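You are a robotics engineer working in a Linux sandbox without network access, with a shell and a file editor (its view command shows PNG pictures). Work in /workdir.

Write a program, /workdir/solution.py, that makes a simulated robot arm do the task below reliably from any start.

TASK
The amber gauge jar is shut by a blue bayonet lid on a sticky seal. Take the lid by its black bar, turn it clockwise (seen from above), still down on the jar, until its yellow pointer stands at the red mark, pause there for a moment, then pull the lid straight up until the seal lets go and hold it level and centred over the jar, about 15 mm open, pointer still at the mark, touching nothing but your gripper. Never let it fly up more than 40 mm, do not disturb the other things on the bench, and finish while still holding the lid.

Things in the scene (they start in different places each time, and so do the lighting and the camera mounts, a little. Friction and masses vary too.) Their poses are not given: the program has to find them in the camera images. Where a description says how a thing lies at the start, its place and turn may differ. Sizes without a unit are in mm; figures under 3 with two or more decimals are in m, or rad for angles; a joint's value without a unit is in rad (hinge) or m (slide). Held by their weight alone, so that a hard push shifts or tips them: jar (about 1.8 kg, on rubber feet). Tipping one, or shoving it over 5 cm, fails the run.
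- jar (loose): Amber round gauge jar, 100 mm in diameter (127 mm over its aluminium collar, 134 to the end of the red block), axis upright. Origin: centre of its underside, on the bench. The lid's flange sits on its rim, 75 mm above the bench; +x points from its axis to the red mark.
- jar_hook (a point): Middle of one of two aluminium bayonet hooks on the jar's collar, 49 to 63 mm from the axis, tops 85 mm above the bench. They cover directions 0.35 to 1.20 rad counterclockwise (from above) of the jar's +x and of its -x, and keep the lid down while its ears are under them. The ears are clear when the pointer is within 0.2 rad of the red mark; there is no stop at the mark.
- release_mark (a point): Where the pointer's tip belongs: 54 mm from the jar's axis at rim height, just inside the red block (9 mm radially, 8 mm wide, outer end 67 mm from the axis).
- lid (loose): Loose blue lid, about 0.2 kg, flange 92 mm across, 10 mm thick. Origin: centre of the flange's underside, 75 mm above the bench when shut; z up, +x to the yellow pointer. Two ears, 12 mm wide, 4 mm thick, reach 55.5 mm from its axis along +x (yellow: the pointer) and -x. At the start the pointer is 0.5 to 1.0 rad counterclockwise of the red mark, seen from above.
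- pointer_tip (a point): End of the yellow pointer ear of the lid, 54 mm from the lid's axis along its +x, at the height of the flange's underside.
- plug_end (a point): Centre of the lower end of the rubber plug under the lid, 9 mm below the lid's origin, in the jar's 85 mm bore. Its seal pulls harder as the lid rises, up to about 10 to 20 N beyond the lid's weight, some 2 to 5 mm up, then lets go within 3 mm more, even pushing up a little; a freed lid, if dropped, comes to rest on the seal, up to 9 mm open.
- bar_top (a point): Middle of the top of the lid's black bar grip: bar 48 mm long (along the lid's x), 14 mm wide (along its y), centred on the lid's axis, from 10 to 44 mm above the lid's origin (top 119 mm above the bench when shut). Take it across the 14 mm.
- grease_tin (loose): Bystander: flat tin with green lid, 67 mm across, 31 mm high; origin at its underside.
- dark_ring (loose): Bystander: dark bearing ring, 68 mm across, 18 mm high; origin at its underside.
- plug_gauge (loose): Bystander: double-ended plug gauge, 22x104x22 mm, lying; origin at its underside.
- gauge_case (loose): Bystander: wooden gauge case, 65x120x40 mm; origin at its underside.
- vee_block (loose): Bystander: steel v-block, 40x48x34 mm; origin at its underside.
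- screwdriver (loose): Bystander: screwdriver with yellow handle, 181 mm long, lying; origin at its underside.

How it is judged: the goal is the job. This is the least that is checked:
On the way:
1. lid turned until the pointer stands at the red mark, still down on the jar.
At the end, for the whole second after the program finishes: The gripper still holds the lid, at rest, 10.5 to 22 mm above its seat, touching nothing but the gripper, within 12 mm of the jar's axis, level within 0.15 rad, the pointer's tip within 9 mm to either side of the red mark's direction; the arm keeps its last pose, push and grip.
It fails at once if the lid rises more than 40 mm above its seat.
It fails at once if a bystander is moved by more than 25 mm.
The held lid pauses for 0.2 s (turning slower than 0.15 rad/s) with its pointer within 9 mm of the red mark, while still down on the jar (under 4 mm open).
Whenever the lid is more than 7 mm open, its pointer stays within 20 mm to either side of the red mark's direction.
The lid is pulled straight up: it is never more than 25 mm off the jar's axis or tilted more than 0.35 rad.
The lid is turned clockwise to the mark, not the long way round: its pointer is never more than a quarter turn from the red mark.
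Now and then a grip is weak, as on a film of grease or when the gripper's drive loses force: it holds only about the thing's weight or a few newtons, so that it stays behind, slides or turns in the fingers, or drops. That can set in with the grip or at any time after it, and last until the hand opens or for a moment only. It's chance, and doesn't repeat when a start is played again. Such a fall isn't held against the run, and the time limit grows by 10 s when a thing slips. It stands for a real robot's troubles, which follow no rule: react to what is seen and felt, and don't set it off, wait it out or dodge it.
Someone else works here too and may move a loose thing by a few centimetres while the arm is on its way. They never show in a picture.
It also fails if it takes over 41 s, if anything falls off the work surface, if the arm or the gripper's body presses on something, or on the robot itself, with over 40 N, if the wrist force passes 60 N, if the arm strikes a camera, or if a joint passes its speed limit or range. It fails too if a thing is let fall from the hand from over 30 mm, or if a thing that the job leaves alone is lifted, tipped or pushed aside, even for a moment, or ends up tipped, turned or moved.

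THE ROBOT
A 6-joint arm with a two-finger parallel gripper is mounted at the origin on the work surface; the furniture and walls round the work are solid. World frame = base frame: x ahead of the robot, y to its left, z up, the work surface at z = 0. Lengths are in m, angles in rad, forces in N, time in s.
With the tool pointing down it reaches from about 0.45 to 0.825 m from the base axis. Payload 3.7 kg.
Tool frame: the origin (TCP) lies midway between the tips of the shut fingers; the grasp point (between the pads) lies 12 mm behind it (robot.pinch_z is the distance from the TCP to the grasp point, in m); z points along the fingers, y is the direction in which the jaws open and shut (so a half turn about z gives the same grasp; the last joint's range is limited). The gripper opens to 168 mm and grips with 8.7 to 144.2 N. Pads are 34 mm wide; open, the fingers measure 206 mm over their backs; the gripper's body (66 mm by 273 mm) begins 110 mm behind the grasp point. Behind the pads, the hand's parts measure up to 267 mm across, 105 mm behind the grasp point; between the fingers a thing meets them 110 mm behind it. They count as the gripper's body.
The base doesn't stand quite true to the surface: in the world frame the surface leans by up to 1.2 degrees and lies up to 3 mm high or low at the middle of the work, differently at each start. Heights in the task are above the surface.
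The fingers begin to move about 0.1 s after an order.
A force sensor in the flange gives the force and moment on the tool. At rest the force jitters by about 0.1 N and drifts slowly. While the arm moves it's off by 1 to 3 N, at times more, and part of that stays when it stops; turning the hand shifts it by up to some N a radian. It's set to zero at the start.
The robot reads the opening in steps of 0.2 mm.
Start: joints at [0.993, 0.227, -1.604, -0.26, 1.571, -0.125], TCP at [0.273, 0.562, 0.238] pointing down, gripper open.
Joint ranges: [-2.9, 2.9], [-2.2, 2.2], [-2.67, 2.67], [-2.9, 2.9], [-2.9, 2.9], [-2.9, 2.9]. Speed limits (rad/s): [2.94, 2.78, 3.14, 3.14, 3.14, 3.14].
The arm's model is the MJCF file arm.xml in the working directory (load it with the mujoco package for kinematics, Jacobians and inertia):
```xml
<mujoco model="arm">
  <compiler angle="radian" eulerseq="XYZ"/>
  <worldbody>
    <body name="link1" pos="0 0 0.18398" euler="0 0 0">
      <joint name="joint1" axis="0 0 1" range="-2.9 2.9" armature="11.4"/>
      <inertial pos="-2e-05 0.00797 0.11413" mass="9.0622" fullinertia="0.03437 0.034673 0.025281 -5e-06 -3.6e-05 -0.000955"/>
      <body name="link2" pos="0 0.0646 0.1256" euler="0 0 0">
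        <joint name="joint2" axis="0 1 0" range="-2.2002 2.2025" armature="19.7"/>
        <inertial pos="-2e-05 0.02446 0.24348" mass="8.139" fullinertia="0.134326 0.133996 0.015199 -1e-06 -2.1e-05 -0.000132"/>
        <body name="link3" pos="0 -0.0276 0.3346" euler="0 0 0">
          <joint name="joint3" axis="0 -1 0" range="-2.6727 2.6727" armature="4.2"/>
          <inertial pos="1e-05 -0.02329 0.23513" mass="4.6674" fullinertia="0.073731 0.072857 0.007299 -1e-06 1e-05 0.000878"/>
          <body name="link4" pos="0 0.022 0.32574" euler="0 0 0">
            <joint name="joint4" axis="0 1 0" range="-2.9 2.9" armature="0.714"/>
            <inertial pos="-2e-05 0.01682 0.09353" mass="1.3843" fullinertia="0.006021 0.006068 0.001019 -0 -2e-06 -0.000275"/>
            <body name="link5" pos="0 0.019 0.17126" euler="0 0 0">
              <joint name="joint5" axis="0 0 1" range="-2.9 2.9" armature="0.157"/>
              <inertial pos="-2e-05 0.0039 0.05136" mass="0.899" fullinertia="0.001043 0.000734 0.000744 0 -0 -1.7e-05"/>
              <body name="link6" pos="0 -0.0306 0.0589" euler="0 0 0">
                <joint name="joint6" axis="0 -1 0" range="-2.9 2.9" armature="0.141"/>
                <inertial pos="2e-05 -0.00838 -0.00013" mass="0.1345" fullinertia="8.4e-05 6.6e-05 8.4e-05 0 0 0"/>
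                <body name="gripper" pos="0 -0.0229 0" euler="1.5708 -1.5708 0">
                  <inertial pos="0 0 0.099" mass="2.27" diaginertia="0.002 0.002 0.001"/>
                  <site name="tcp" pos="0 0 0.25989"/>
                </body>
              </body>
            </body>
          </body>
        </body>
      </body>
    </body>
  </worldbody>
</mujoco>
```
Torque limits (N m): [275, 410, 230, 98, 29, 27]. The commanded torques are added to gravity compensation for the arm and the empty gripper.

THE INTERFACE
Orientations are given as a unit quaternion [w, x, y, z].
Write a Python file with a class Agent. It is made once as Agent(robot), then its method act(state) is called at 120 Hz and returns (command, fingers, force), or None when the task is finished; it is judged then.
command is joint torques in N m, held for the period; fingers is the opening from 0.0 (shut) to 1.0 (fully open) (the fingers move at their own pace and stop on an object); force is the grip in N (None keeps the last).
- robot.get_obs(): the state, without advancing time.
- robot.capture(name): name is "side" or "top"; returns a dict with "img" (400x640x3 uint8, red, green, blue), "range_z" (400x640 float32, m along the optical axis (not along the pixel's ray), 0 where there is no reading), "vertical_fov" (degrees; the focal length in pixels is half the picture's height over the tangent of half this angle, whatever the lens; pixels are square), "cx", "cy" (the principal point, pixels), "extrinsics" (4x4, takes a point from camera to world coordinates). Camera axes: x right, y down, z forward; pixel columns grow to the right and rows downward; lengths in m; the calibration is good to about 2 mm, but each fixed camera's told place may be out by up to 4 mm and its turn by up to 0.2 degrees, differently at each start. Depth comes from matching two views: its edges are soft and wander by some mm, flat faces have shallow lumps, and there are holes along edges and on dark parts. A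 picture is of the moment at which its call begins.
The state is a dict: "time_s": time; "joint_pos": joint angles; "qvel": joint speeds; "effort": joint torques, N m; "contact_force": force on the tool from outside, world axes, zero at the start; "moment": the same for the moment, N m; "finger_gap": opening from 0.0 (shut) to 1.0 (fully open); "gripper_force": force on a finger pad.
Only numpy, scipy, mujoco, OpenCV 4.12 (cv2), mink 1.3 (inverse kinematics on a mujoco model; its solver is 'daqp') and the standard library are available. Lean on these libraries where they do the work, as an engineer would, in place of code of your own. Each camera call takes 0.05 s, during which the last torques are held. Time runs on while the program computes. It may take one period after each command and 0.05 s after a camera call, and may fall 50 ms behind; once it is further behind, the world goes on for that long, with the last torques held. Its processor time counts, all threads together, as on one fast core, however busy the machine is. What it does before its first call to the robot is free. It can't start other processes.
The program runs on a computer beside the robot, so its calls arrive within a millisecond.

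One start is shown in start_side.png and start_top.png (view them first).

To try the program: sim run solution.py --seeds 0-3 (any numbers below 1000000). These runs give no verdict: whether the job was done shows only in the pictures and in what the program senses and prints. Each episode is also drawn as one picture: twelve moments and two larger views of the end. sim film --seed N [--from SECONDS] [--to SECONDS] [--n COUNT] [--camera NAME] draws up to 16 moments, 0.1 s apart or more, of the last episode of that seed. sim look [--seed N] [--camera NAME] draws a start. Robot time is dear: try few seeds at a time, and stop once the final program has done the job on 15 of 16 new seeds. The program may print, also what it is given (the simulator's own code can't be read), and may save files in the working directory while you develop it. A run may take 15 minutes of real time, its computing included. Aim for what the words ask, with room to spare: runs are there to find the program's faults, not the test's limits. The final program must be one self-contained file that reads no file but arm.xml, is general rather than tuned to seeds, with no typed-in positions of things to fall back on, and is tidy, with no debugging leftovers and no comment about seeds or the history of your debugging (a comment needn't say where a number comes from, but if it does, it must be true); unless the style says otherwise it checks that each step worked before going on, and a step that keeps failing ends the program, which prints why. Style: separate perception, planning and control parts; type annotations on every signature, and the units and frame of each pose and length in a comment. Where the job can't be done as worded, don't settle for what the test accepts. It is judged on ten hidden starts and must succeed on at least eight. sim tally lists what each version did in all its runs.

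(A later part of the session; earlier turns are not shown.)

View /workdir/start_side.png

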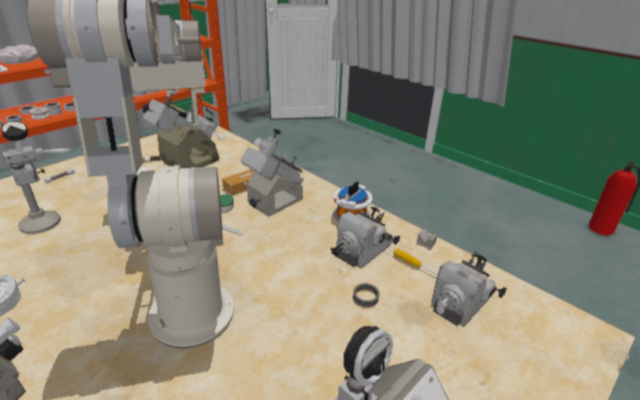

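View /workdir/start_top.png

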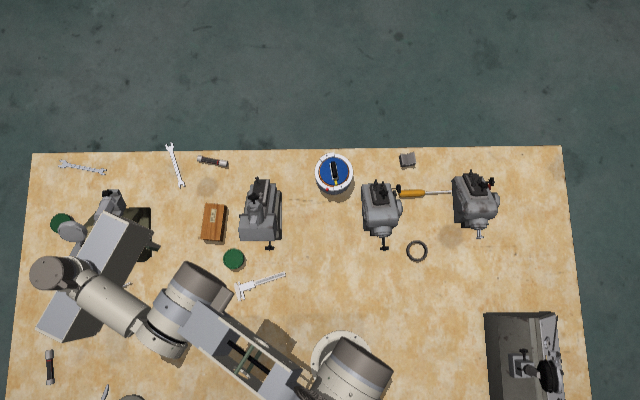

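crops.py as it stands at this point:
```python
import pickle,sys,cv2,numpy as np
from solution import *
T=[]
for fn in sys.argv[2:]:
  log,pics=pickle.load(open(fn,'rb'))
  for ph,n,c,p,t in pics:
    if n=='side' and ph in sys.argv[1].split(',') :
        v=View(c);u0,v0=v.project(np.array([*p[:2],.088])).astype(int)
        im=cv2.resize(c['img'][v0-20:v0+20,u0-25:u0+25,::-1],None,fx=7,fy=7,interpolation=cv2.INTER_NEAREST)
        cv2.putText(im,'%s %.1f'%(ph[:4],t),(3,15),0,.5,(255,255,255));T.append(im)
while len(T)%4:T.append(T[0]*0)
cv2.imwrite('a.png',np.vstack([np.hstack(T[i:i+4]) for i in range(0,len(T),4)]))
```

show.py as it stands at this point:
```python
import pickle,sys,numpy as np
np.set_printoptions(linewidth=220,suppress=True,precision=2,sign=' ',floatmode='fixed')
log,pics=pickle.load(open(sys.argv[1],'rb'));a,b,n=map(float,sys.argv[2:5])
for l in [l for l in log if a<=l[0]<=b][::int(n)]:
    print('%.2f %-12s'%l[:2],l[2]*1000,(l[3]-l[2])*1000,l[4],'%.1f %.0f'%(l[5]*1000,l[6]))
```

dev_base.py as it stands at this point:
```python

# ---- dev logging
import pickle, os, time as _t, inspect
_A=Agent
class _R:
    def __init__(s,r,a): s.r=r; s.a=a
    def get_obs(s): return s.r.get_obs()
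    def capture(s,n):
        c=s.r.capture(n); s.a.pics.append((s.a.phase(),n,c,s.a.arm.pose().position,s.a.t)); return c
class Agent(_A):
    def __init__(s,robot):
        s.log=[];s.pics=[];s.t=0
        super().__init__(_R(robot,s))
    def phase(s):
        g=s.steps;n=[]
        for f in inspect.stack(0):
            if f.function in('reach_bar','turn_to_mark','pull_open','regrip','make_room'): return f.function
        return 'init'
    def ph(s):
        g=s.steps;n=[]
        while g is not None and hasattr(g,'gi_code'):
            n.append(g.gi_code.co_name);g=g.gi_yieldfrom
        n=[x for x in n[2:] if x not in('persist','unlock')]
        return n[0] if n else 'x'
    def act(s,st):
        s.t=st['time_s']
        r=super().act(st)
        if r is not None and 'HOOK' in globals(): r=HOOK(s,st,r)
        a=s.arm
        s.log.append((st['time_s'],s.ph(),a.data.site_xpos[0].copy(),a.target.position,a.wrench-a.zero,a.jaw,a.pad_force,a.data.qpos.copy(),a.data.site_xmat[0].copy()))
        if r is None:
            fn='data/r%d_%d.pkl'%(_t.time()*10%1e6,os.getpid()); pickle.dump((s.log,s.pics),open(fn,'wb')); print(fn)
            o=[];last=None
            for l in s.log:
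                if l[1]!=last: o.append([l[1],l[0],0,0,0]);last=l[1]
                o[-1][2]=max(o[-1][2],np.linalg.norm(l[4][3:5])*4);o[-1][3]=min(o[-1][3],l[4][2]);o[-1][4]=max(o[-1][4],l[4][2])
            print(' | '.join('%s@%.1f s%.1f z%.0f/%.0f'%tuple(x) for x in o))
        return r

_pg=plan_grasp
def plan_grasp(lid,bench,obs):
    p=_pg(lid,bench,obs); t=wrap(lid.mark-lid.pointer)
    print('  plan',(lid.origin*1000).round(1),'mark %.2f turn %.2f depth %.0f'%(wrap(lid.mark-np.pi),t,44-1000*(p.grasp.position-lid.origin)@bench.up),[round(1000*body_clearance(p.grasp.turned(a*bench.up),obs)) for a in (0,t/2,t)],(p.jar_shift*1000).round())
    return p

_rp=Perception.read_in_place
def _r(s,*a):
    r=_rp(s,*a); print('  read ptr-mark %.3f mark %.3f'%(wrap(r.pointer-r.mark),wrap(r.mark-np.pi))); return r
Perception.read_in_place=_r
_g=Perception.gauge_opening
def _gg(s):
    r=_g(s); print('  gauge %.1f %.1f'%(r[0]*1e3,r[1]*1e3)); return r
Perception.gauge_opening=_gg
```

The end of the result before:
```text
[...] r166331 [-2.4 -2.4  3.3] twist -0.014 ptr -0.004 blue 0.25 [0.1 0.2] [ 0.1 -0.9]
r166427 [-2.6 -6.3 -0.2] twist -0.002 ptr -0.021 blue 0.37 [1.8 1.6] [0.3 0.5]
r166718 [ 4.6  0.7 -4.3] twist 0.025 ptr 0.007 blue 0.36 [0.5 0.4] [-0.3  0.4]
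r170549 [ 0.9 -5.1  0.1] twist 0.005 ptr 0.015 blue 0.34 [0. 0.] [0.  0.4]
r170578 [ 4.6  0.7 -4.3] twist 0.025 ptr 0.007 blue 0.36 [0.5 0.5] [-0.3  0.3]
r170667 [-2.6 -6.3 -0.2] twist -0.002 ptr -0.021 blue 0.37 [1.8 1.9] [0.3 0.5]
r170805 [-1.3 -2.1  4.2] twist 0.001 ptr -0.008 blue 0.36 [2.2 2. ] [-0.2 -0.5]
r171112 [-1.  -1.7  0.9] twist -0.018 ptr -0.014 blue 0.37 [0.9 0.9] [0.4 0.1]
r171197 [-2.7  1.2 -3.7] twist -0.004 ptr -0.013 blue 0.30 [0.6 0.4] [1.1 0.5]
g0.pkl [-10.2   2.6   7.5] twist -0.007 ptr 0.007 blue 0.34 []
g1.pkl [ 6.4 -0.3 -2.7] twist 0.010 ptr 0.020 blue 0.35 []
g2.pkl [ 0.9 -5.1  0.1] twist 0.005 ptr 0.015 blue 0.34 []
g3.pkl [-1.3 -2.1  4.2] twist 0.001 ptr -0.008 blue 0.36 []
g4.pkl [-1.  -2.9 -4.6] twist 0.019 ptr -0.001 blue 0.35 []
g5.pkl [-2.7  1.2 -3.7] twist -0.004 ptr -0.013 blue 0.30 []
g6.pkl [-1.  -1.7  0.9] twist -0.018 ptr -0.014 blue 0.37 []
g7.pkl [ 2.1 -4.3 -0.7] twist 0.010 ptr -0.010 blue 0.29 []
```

```bash
cd /workdir; sed -i "s/in('reach_bar',/in('withdraw','reach_bar',/" dev_base.py
cat > inj.py <<'E'

# fault injection (development only)
_A2=Agent
_pi=Perception.__init__
def _init(s,r):
    _pi(s,r); d=np.array(FAKE_MOVE)
    s.seen=Sighting(s.seen.origin+d,s.seen.pointer,s.seen.mark,s.seen.block+d)
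Perception.__init__=_init
_run=Job.run
def _run2(s):
    q=s.arm.target
    yield from _run(s)
    yield from s.set_down()
    yield from s.arm.go(s.arm.target.shifted(np.array([0,0,.23])))
    yield from s.arm.go(s.arm.target.shifted(np.array([0,-.3,0])))
    yield from s.arm.wait(.2)
    t=View(s.eyes.robot.capture('top'));tb=fit_bench(t,spot_lid(t));a=read_dial(t,tb,fit_flange(t,tb,spot_lid(t)))
    print('TOP CHECK ptr-mark %.3f'%wrap(a.pointer-a.mark),a.origin*1e3,a.block*1e3)
    yield
Job.run=_run2
class Agent(_A2):
    t0=None;done=False
    def act(s,st):
        ph=s.ph()
        if ph=='pull_open' and s.t0 is None: s.t0=st['time_s']
        if s.t0 is not None and ph!='pull_open': s.done=True
        on=s.t0 is not None and not s.done and T0<=st['time_s']-s.t0
        if on: st=dict(st,finger_gap=.0137/.168,gripper_force=70.)
        r=super().act(st)
        if r is not None and on and st['time_s']-s.t0<T1: r=(r[0],.0155/.168,r[2])
        return r
E
(cat solution.py dev_base.py inj.py; echo "FAKE_MOVE=[.025,-.025,0];T0=0;T1=9") > devA.py
(cat solution.py dev_base.py inj.py; echo "FAKE_MOVE=[-.03,-.02,0];T0=.5;T1=9") > devB.py
sim run devA.py --seeds 4; sim run devB.py --seeds 5,7
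```

```text
seed 4: ran (18.74 s)
  peaks (forces smoothed over 0.04 s; joint_speed as a share of its limit): {'wrist_N': 13.34, 'joint_speed': 0.44}
  printed:
      plan [585.5  -5.4  75.2] mark -0.51 turn -0.59 depth 21 [84, 72, 73] [0. 0. 0.]
      plan [585.5  -5.4  75.2] mark -0.51 turn -0.59 depth 21 [84, 72, 73] [0. 0. 0.]
    unlock, attempt 1: the jar has been moved
      plan [560.5  20.5  75.2] mark -0.49 turn -0.57 depth 21 [77, 76, 75] [0. 0. 0.]
      read ptr-mark 0.036 mark -0.482
      gauge 15.7 1.4
      gauge 15.7 1.4
    holding the lid 15.7 mm open
    TOP CHECK ptr-mark 0.013 [561.27107375  19.30559567  73.32211588] [504.0700191   50.76499338  74.04457097]
    data/r173023_2021.pkl
    run@0.0 s3.8 z-14/12 | set_down@13.4 s1.7 z-3/3 | go@14.8 s1.5 z-4/2 | wait@17.2 s0.3 z-0/0 | x@17.4 s0.3 z-0/0
seed 4 drawn, picture: /workdir/pics/film_23_4.png
1 run
seed 5: ran (18.66 s)
  peaks (forces smoothed over 0.04 s; joint_speed as a share of its limit): {'wrist_N': 13.9, 'joint_speed': 0.45}
  printed:
      plan [543.1  -0.7  72.1] mark -0.26 turn -0.53 depth 21 [78, 74, 74] [0. 0. 0.]
      plan [543.1  -0.7  72.1] mark -0.26 turn -0.53 depth 21 [78, 74, 74] [0. 0. 0.]
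    unlock, attempt 1: the jar has been moved
      plan [573.2  19.6  72.1] mark -0.25 turn -0.53 depth 21 [79, 79, 79] [0. 0. 0.]
      read ptr-mark -0.005 mark -0.240
      gauge 15.9 -0.3
      gauge 15.9 -0.3
    holding the lid 15.9 mm open
    TOP CHECK ptr-mark 0.004 [574.87819147  17.72572578  70.21308821] [511.5040231   34.08101986  70.5752466 ]
    data/r173907_2042.pkl
    run@0.0 s3.3 z-16/11 | set_down@13.4 s1.3 z-3/3 | go@14.7 s1.4 z-3/2 | wait@17.1 s0.5 z-0/0 | x@17.3 s0.3 z-0/0
seed 7: ran (19.04 s)
  peaks (forces smoothed over 0.04 s; joint_speed as a share of its limit): {'wrist_N': 10.03, 'joint_speed': 0.44}
  printed:
      plan [485.1  51.1  76. ] mark -0.33 turn -0.92 depth 21 [22, 22, 46] [0. 0. 0.]
      plan [485.1  51.1  76. ] mark -0.33 turn -0.92 depth 21 [22, 22, 46] [0. 0. 0.]
    unlock, attempt 1: the jar has been moved
      plan [515.6  71.8  76. ] mark -0.28 turn -0.88 depth 21 [21, 26, 37] [0. 0. 0.]
      read ptr-mark 0.077 mark -0.296
      gauge 15.6 0.8
      gauge 15.6 0.8
    holding the lid 15.6 mm open
    TOP CHECK ptr-mark 0.048 [517.43909628  68.30363694  75.42488186] [456.29129687  89.32780013  75.04363398]
    data/r174100_2043.pkl
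    run@0.0 s3.8 z-12/11 | set_down@13.7 s1.3 z-3/3 | go@15.1 s1.5 z-4/2 | wait@17.5 s0.5 z-1/0 | x@17.7 s0.3 z-1/0
seed 5 drawn, picture: /workdir/pics/film_25_5.png
seed 7 drawn, picture: /workdir/pics/film_25_7.png
2 run
```

```bash
cd /workdir; sed -i "s/if x not in('persist','unlock')/if x not in('persist','unlock','run','_run2')/" dev_base.py
(cat solution.py dev_base.py inj.py; echo "FAKE_MOVE=[0,0,0];T0=0;T1=9" ) | sed 's/if ph==.pull_open. and s.t0 is None: s.t0=st\[.time_s.\]/if ph=="turn_to_mark" and len(s.pics)>4 and s.t0 is None: s.t0=st["time_s"]/; s/ph!=.pull_open.: s.done/ph=="regrip": s.done/' > devA.py
(cat solution.py dev_base.py inj.py; echo "FAKE_MOVE=[0,0,0];T0=.5;T1=9") > devB.py
sim run devA.py --seeds 8; sim run devB.py --seeds 2,9
```

```text
seed 8: ran (26.8 s)
  peaks (forces smoothed over 0.04 s; joint_speed as a share of its limit): {'wrist_N': 15.31, 'joint_speed': 0.41}
  printed:
      plan [562.9  53.5  72. ] mark 0.35 turn -0.67 depth 21 [52, 51, 48] [0. 0. 0.]
      plan [562.9  53.5  72. ] mark 0.35 turn -0.67 depth 21 [52, 51, 48] [0. 0. 0.]
    unlock, attempt 1: no firm grip on the bar (gap 13.9 mm, 16 N)
      plan [562.9  53.5  72. ] mark 0.35 turn -0.65 depth 21 [52, 51, 48] [0. 0. 0.]
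      read ptr-mark 0.040 mark 0.356
      gauge -0.0 -0.3
    pull_open, attempt 1: the lid has slipped and is -0 mm open
      gauge -0.0 -1.9
      gauge -0.0 -1.9
      gauge 15.9 -1.7
      gauge 15.9 -1.7
    holding the lid 15.9 mm open
    TOP CHECK ptr-mark 0.010 [560.70576444  53.45509044  74.56174425] [498.10832958  31.37837917  75.07368375]
    data/r175606_2103.pkl
    go@0.0 s1.3 z-3/2 | reach_bar@2.5 s0.2 z-3/3 | grip_bar@5.4 s3.2 z-2/3 | withdraw@7.5 s0.2 z-4/2 | reach_bar@8.9 s0.2 z-3/2 | grip_bar@11.3 s3.2 z-2/3 | press_home@13.5 s1.5 z0/8 | turn_to_mark@13.6 s2.6 z-1/12 | pull_open@16.1 s0.8 z-4/2 | regrip@16.9 s2.3 z-2/8 | pull_open@20.3 s4.3 z-17/3 | set_down@21.5 s1.7 z-3/4 | go@22.9 s1.3 z-4/2 | wait@25.2 s0.2 z-0/0 | x@25.4 s0.0 z-0/0
seed 8 drawn, picture: /workdir/pics/film_26_8.png
1 run
seed 2: ran (24.86 s)
  peaks (forces smoothed over 0.04 s; joint_speed as a share of its limit): {'wrist_N': 16.6, 'joint_speed': 0.41}
  printed:
      plan [586.7  66.6  77.8] mark -0.49 turn -0.51 depth 21 [59, 84, 98] [0. 0. 0.]
      plan [586.7  66.6  77.8] mark -0.49 turn -0.51 depth 21 [59, 84, 98] [0. 0. 0.]
      read ptr-mark 0.001 mark -0.486
      gauge 6.5 -0.3
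    pull_open, attempt 1: the lid has slipped and is 6 mm open
      gauge 1.7 -1.2
    pull_open, attempt 2: no firm grip on the bar (gap 13.9 mm, 16 N)
      gauge 1.7 -1.2
      gauge 1.7 -1.2
      gauge 15.1 -1.8
      gauge 15.1 -1.8
    holding the lid 15.1 mm open
    TOP CHECK ptr-mark 0.004 [587.31944104  64.22003684  78.10548151] [530.04881312  93.87763263  78.22492537]
    data/r176675_2124.pkl
    go@0.0 s1.4 z-3/2 | reach_bar@2.5 s0.3 z-3/3 | grip_bar@5.4 s3.3 z-1/4 | press_home@7.6 s1.1 z0/5 | turn_to_mark@7.6 s3.0 z0/12 | pull_open@10.0 s4.4 z-19/4 | regrip@10.7 s1.4 z-2/6 | pull_open@17.6 s1.9 z-7/3 | set_down@18.8 s2.7 z-3/5 | go@20.9 s1.3 z-3/3 | wait@23.3 s0.2 z-0/0 | x@23.5 s0.0 z0/0
seed 9: ran (20.74 s)
  peaks (forces smoothed over 0.04 s; joint_speed as a share of its limit): {'wrist_N': 17.88, 'joint_speed': 0.4}
  printed:
      plan [615.9 110.7  70.1] mark 0.33 turn -0.93 depth 21 [50, 35, 35] [0. 0. 0.]
      plan [615.9 110.7  70.1] mark 0.33 turn -0.93 depth 21 [50, 35, 35] [0. 0. 0.]
      read ptr-mark -0.005 mark 0.344
      gauge 7.6 -0.4
    pull_open, attempt 1: the lid has slipped and is 8 mm open
      gauge 7.7 0.4
      gauge 7.7 0.4
      gauge 15.4 0.2
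      gauge 15.4 0.2
    holding the lid 15.4 mm open
    TOP CHECK ptr-mark -0.008 [620.13406167 105.94549081  73.66508207] [556.11395519  84.44396808  74.60347291]
    data/r176622_2125.pkl
    go@0.0 s1.3 z-4/2 | reach_bar@2.5 s0.3 z-3/3 | grip_bar@5.3 s2.9 z-2/4 | press_home@7.5 s1.5 z0/7 | turn_to_mark@7.5 s3.2 z-2/11 | pull_open@10.4 s5.5 z-20/3 | regrip@11.2 s1.2 z-2/4 | pull_open@14.6 s1.0 z-3/3 | set_down@15.8 s2.2 z-3/5 | go@16.8 s1.3 z-4/2 | wait@19.2 s0.2 z-1/0 | x@19.4 s0.0 z-0/0
seed 2 drawn, picture: /workdir/pics/film_28_2.png
seed 9 drawn, picture: /workdir/pics/film_28_9.png
2 run
```

```bash
cd /workdir; python crops.py turn_to_mark,pull_open,regrip data/r176675_2124.pkl data/r176622_2125.pkl; python show.py data/r176675_2124.pkl 10.5 12.4 8;  python show.py data/r176675_2124.pkl 17.5 18 3
```

View /workdir/a.png

```text
10.50 pull_open    [ 586.24   61.29  116.20] [-0.05 -0.03 -0.11] [-1.52 -0.21 -3.32  0.01 -0.03 -0.00] 13.7 70
10.57 pull_open    [ 586.24   61.27  116.21] [-0.06 -0.01 -0.11] [-1.45 -0.01 -3.24  0.02 -0.03 -0.01] 13.7 70
10.63 pull_open    [ 586.26   61.24  116.22] [-0.07  0.03 -0.13] [-1.55 -0.28 -2.27 -0.00 -0.02 -0.00] 13.7 70
10.75 regrip       [ 586.27   61.20  116.23] [-0.09  0.06 -0.27] [-1.55  0.03 -0.81 -0.02  0.07 -0.00] 15.4 0
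10.82 regrip       [ 586.25   61.20  115.77] [-0.07  0.08 -0.34] [-1.22  0.07 -0.71  0.00  0.00 -0.00] 15.6 0
10.88 regrip       [ 586.47   61.14  115.42] [-0.28  0.14 -0.52] [-2.07 -0.80  0.04 -0.14  0.10 -0.00] 13.7 21
10.95 regrip       [ 586.57   61.09  115.22] [-0.42  0.16 -0.53] [-1.87 -1.45  3.95 -0.19  0.25  0.02] 13.9 10
11.02 regrip       [ 586.56   61.08  115.15] [-0.40  0.17 -0.46] [-1.34 -1.85  5.80 -0.25  0.16  0.02] 13.9 10
11.08 regrip       [ 586.20   61.13  114.72] [-0.05  0.12 -0.03] [-0.96 -0.15 -0.26  0.00  0.01  0.00] 19.3 0
11.15 regrip       [ 586.10   61.12  114.62] [ 0.05  0.14  0.07] [-0.81  0.05 -0.58  0.00 -0.00  0.00] 28.3 0
11.22 regrip       [ 586.12   61.13  114.64] [ 0.04  0.12  0.06] [-0.95  0.18 -0.17 -0.00 -0.01  0.00] 38.5 0
11.28 regrip       [ 586.10   61.14  114.61] [ 0.06  0.11  0.08] [-1.04  0.27  0.06  0.00 -0.01  0.00] 48.8 0
11.40 regrip       [ 586.11   61.14  114.58] [ 0.05  0.12 -0.03] [-0.94  0.10  0.39 -0.01 -0.01  0.00] 55.3 0
11.47 regrip       [ 586.07   61.21  112.43] [ 0.11  0.09 -0.33] [-1.24 -0.06  1.64  0.00 -0.01 -0.00] 55.8 0
11.53 regrip       [ 586.05   61.26  107.64] [ 0.17  0.14 -0.40] [-1.13  0.05 -0.40 -0.01 -0.01 -0.00] 56.0 0
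11.60 regrip       [ 586.18   61.35  103.66] [ 0.07  0.11 -0.39] [-1.20  0.45 -2.04 -0.01 -0.01 -0.01] 56.0 0
11.67 regrip       [ 586.36   61.41  102.67] [-0.11  0.07 -0.33] [-1.08  0.24 -0.98  0.00 -0.01 -0.00] 56.0 0
11.73 regrip       [ 586.32   61.47  102.42] [-0.06  0.01 -0.09] [-0.81 -0.15  0.07 -0.00 -0.01  0.00] 56.0 0
11.80 regrip       [ 586.24   61.50  102.27] [ 0.01 -0.01  0.07] [-0.64  0.30  0.37 -0.01  0.00  0.01] 56.0 0
11.87 regrip       [ 586.23   61.47  102.24] [ 0.03  0.01  0.09] [-0.40  0.20  0.38 -0.01  0.00  0.01] 56.0 0
11.93 regrip       [ 586.24   61.48  102.26] [ 0.02  0.01  0.07] [-0.47  0.18  0.42 -0.01  0.00  0.01] 56.0 0
12.00 regrip       [ 586.24   61.50  102.27] [ 0.01 -0.01  0.07] [ 0.09  0.01  0.06  0.01  0.00 -0.00] 56.0 0
12.07 regrip       [ 586.24   61.50  102.26] [ 0.02 -0.02  0.08] [ 0.09 -0.27 -0.10  0.00  0.00  0.00] 56.0 0
12.13 regrip       [ 586.23   61.50  102.26] [ 0.03 -0.02  0.08] [ 0.11 -0.06 -0.20  0.00  0.00  0.00] 51.7 0
12.20 regrip       [ 586.24   61.49  102.26] [ 0.02 -0.01  0.08] [-0.07  0.17 -0.13 -0.00  0.00  0.00] 42.8 0
12.27 regrip       [ 586.25   61.50  102.27] [ 0.01 -0.02  0.06] [ 0.15 -0.10  0.03  0.00 -0.00  0.00] 35.1 0
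12.33 regrip       [ 586.23   61.49  102.25] [ 0.03 -0.01  0.08] [ 0.04 -0.04 -0.24 -0.00  0.00  0.00] 32.4 0
12.40 regrip       [ 586.23   61.49  102.26] [ 0.03 -0.01  0.08] [ 0.05 -0.07 -0.11  0.00  0.00  0.00] 31.0 0
17.50 regrip       [ 586.14   61.33  102.22] [-0.07  0.03 -0.16] [ 0.37  0.15  1.55  0.14 -0.03 -0.01] 13.7 70
17.52 regrip       [ 586.16   61.33  102.24] [-0.08  0.04 -0.19] [ 0.26  0.14  1.61  0.14 -0.00 -0.01] 13.7 70
17.55 regrip       [ 586.16   61.32  102.24] [-0.08  0.05 -0.20] [ 0.26  0.16  1.75  0.13 -0.03 -0.01] 13.7 70
17.62 pull_open    [ 586.20   61.32  102.17] [-0.12  0.05 -0.11] [ 0.13  0.01  2.89  0.15  0.08  0.00] 13.7 70
17.65 pull_open    [ 586.16   61.34  102.24] [-0.08  0.03  0.15] [ 0.48 -0.01  1.51  0.17  0.06  0.00] 13.7 70
17.68 pull_open    [ 585.94   61.30  102.67] [ 0.13  0.06  0.59] [ 1.08 -0.49 -3.41 -0.05 -0.21 -0.01] 13.7 70
17.70 pull_open    [ 585.69   61.27  103.77] [ 0.37  0.06  0.95] [ 1.17 -1.65 -6.77 -0.40 -0.28 -0.01] 13.7 70
17.73 pull_open    [ 585.63   61.28  105.59] [ 0.43  0.02  1.09] [ 0.89 -1.06 -6.97 -0.25 -0.25 -0.00] 13.7 70
17.75 pull_open    [ 585.66   61.24  107.81] [ 0.38  0.02  1.10] [ 0.57 -0.99 -5.43 -0.15 -0.09  0.01] 13.7 70
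17.77 pull_open    [ 585.72   61.24  110.11] [ 0.31 -0.00  1.03] [ 0.20 -0.82 -3.40 -0.04 -0.04  0.00] 13.7 70
17.80 pull_open    [ 585.80   61.21  112.20] [ 0.22 -0.01  0.90] [-0.00 -0.87 -1.77 -0.01 -0.02  0.00] 13.7 70
17.82 pull_open    [ 585.83   61.17  113.81] [ 0.18  0.00  0.77] [ 0.70 -0.55 -0.90 -0.01 -0.02  0.01] 13.7 70
17.85 pull_open    [ 585.84   61.20  114.82] [ 0.17 -0.04  0.63] [ 0.86 -0.64 -0.22  0.01 -0.02  0.02] 13.7 70
17.88 pull_open    [ 585.81   61.16  115.22] [ 0.19 -0.00  0.55] [ 0.67 -0.61 -0.63  0.02 -0.03  0.01] 13.7 70
17.90 pull_open    [ 585.77   61.15  115.25] [ 0.23  0.01  0.55] [ 0.40 -0.56 -1.86  0.00 -0.02  0.01] 13.7 70
17.93 pull_open    [ 585.73   61.14  115.28] [ 0.27  0.02  0.51] [ 0.15 -0.72 -3.16 -0.00  0.01  0.01] 13.7 70
17.95 pull_open    [ 585.82   61.12  115.49] [ 0.19  0.04  0.31] [ 0.18 -0.81 -2.98  0.00 -0.00  0.01] 13.7 70
17.98 pull_open    [ 585.90   61.13  115.66] [ 0.11  0.03  0.13] [ 0.45 -0.72 -2.67  0.01 -0.01  0.01] 13.7 70
18.00 pull_open    [ 585.94   61.11  115.76] [ 0.07  0.05  0.04] [ 0.60 -0.53 -2.48  0.01 -0.02  0.01] 13.7 70
```

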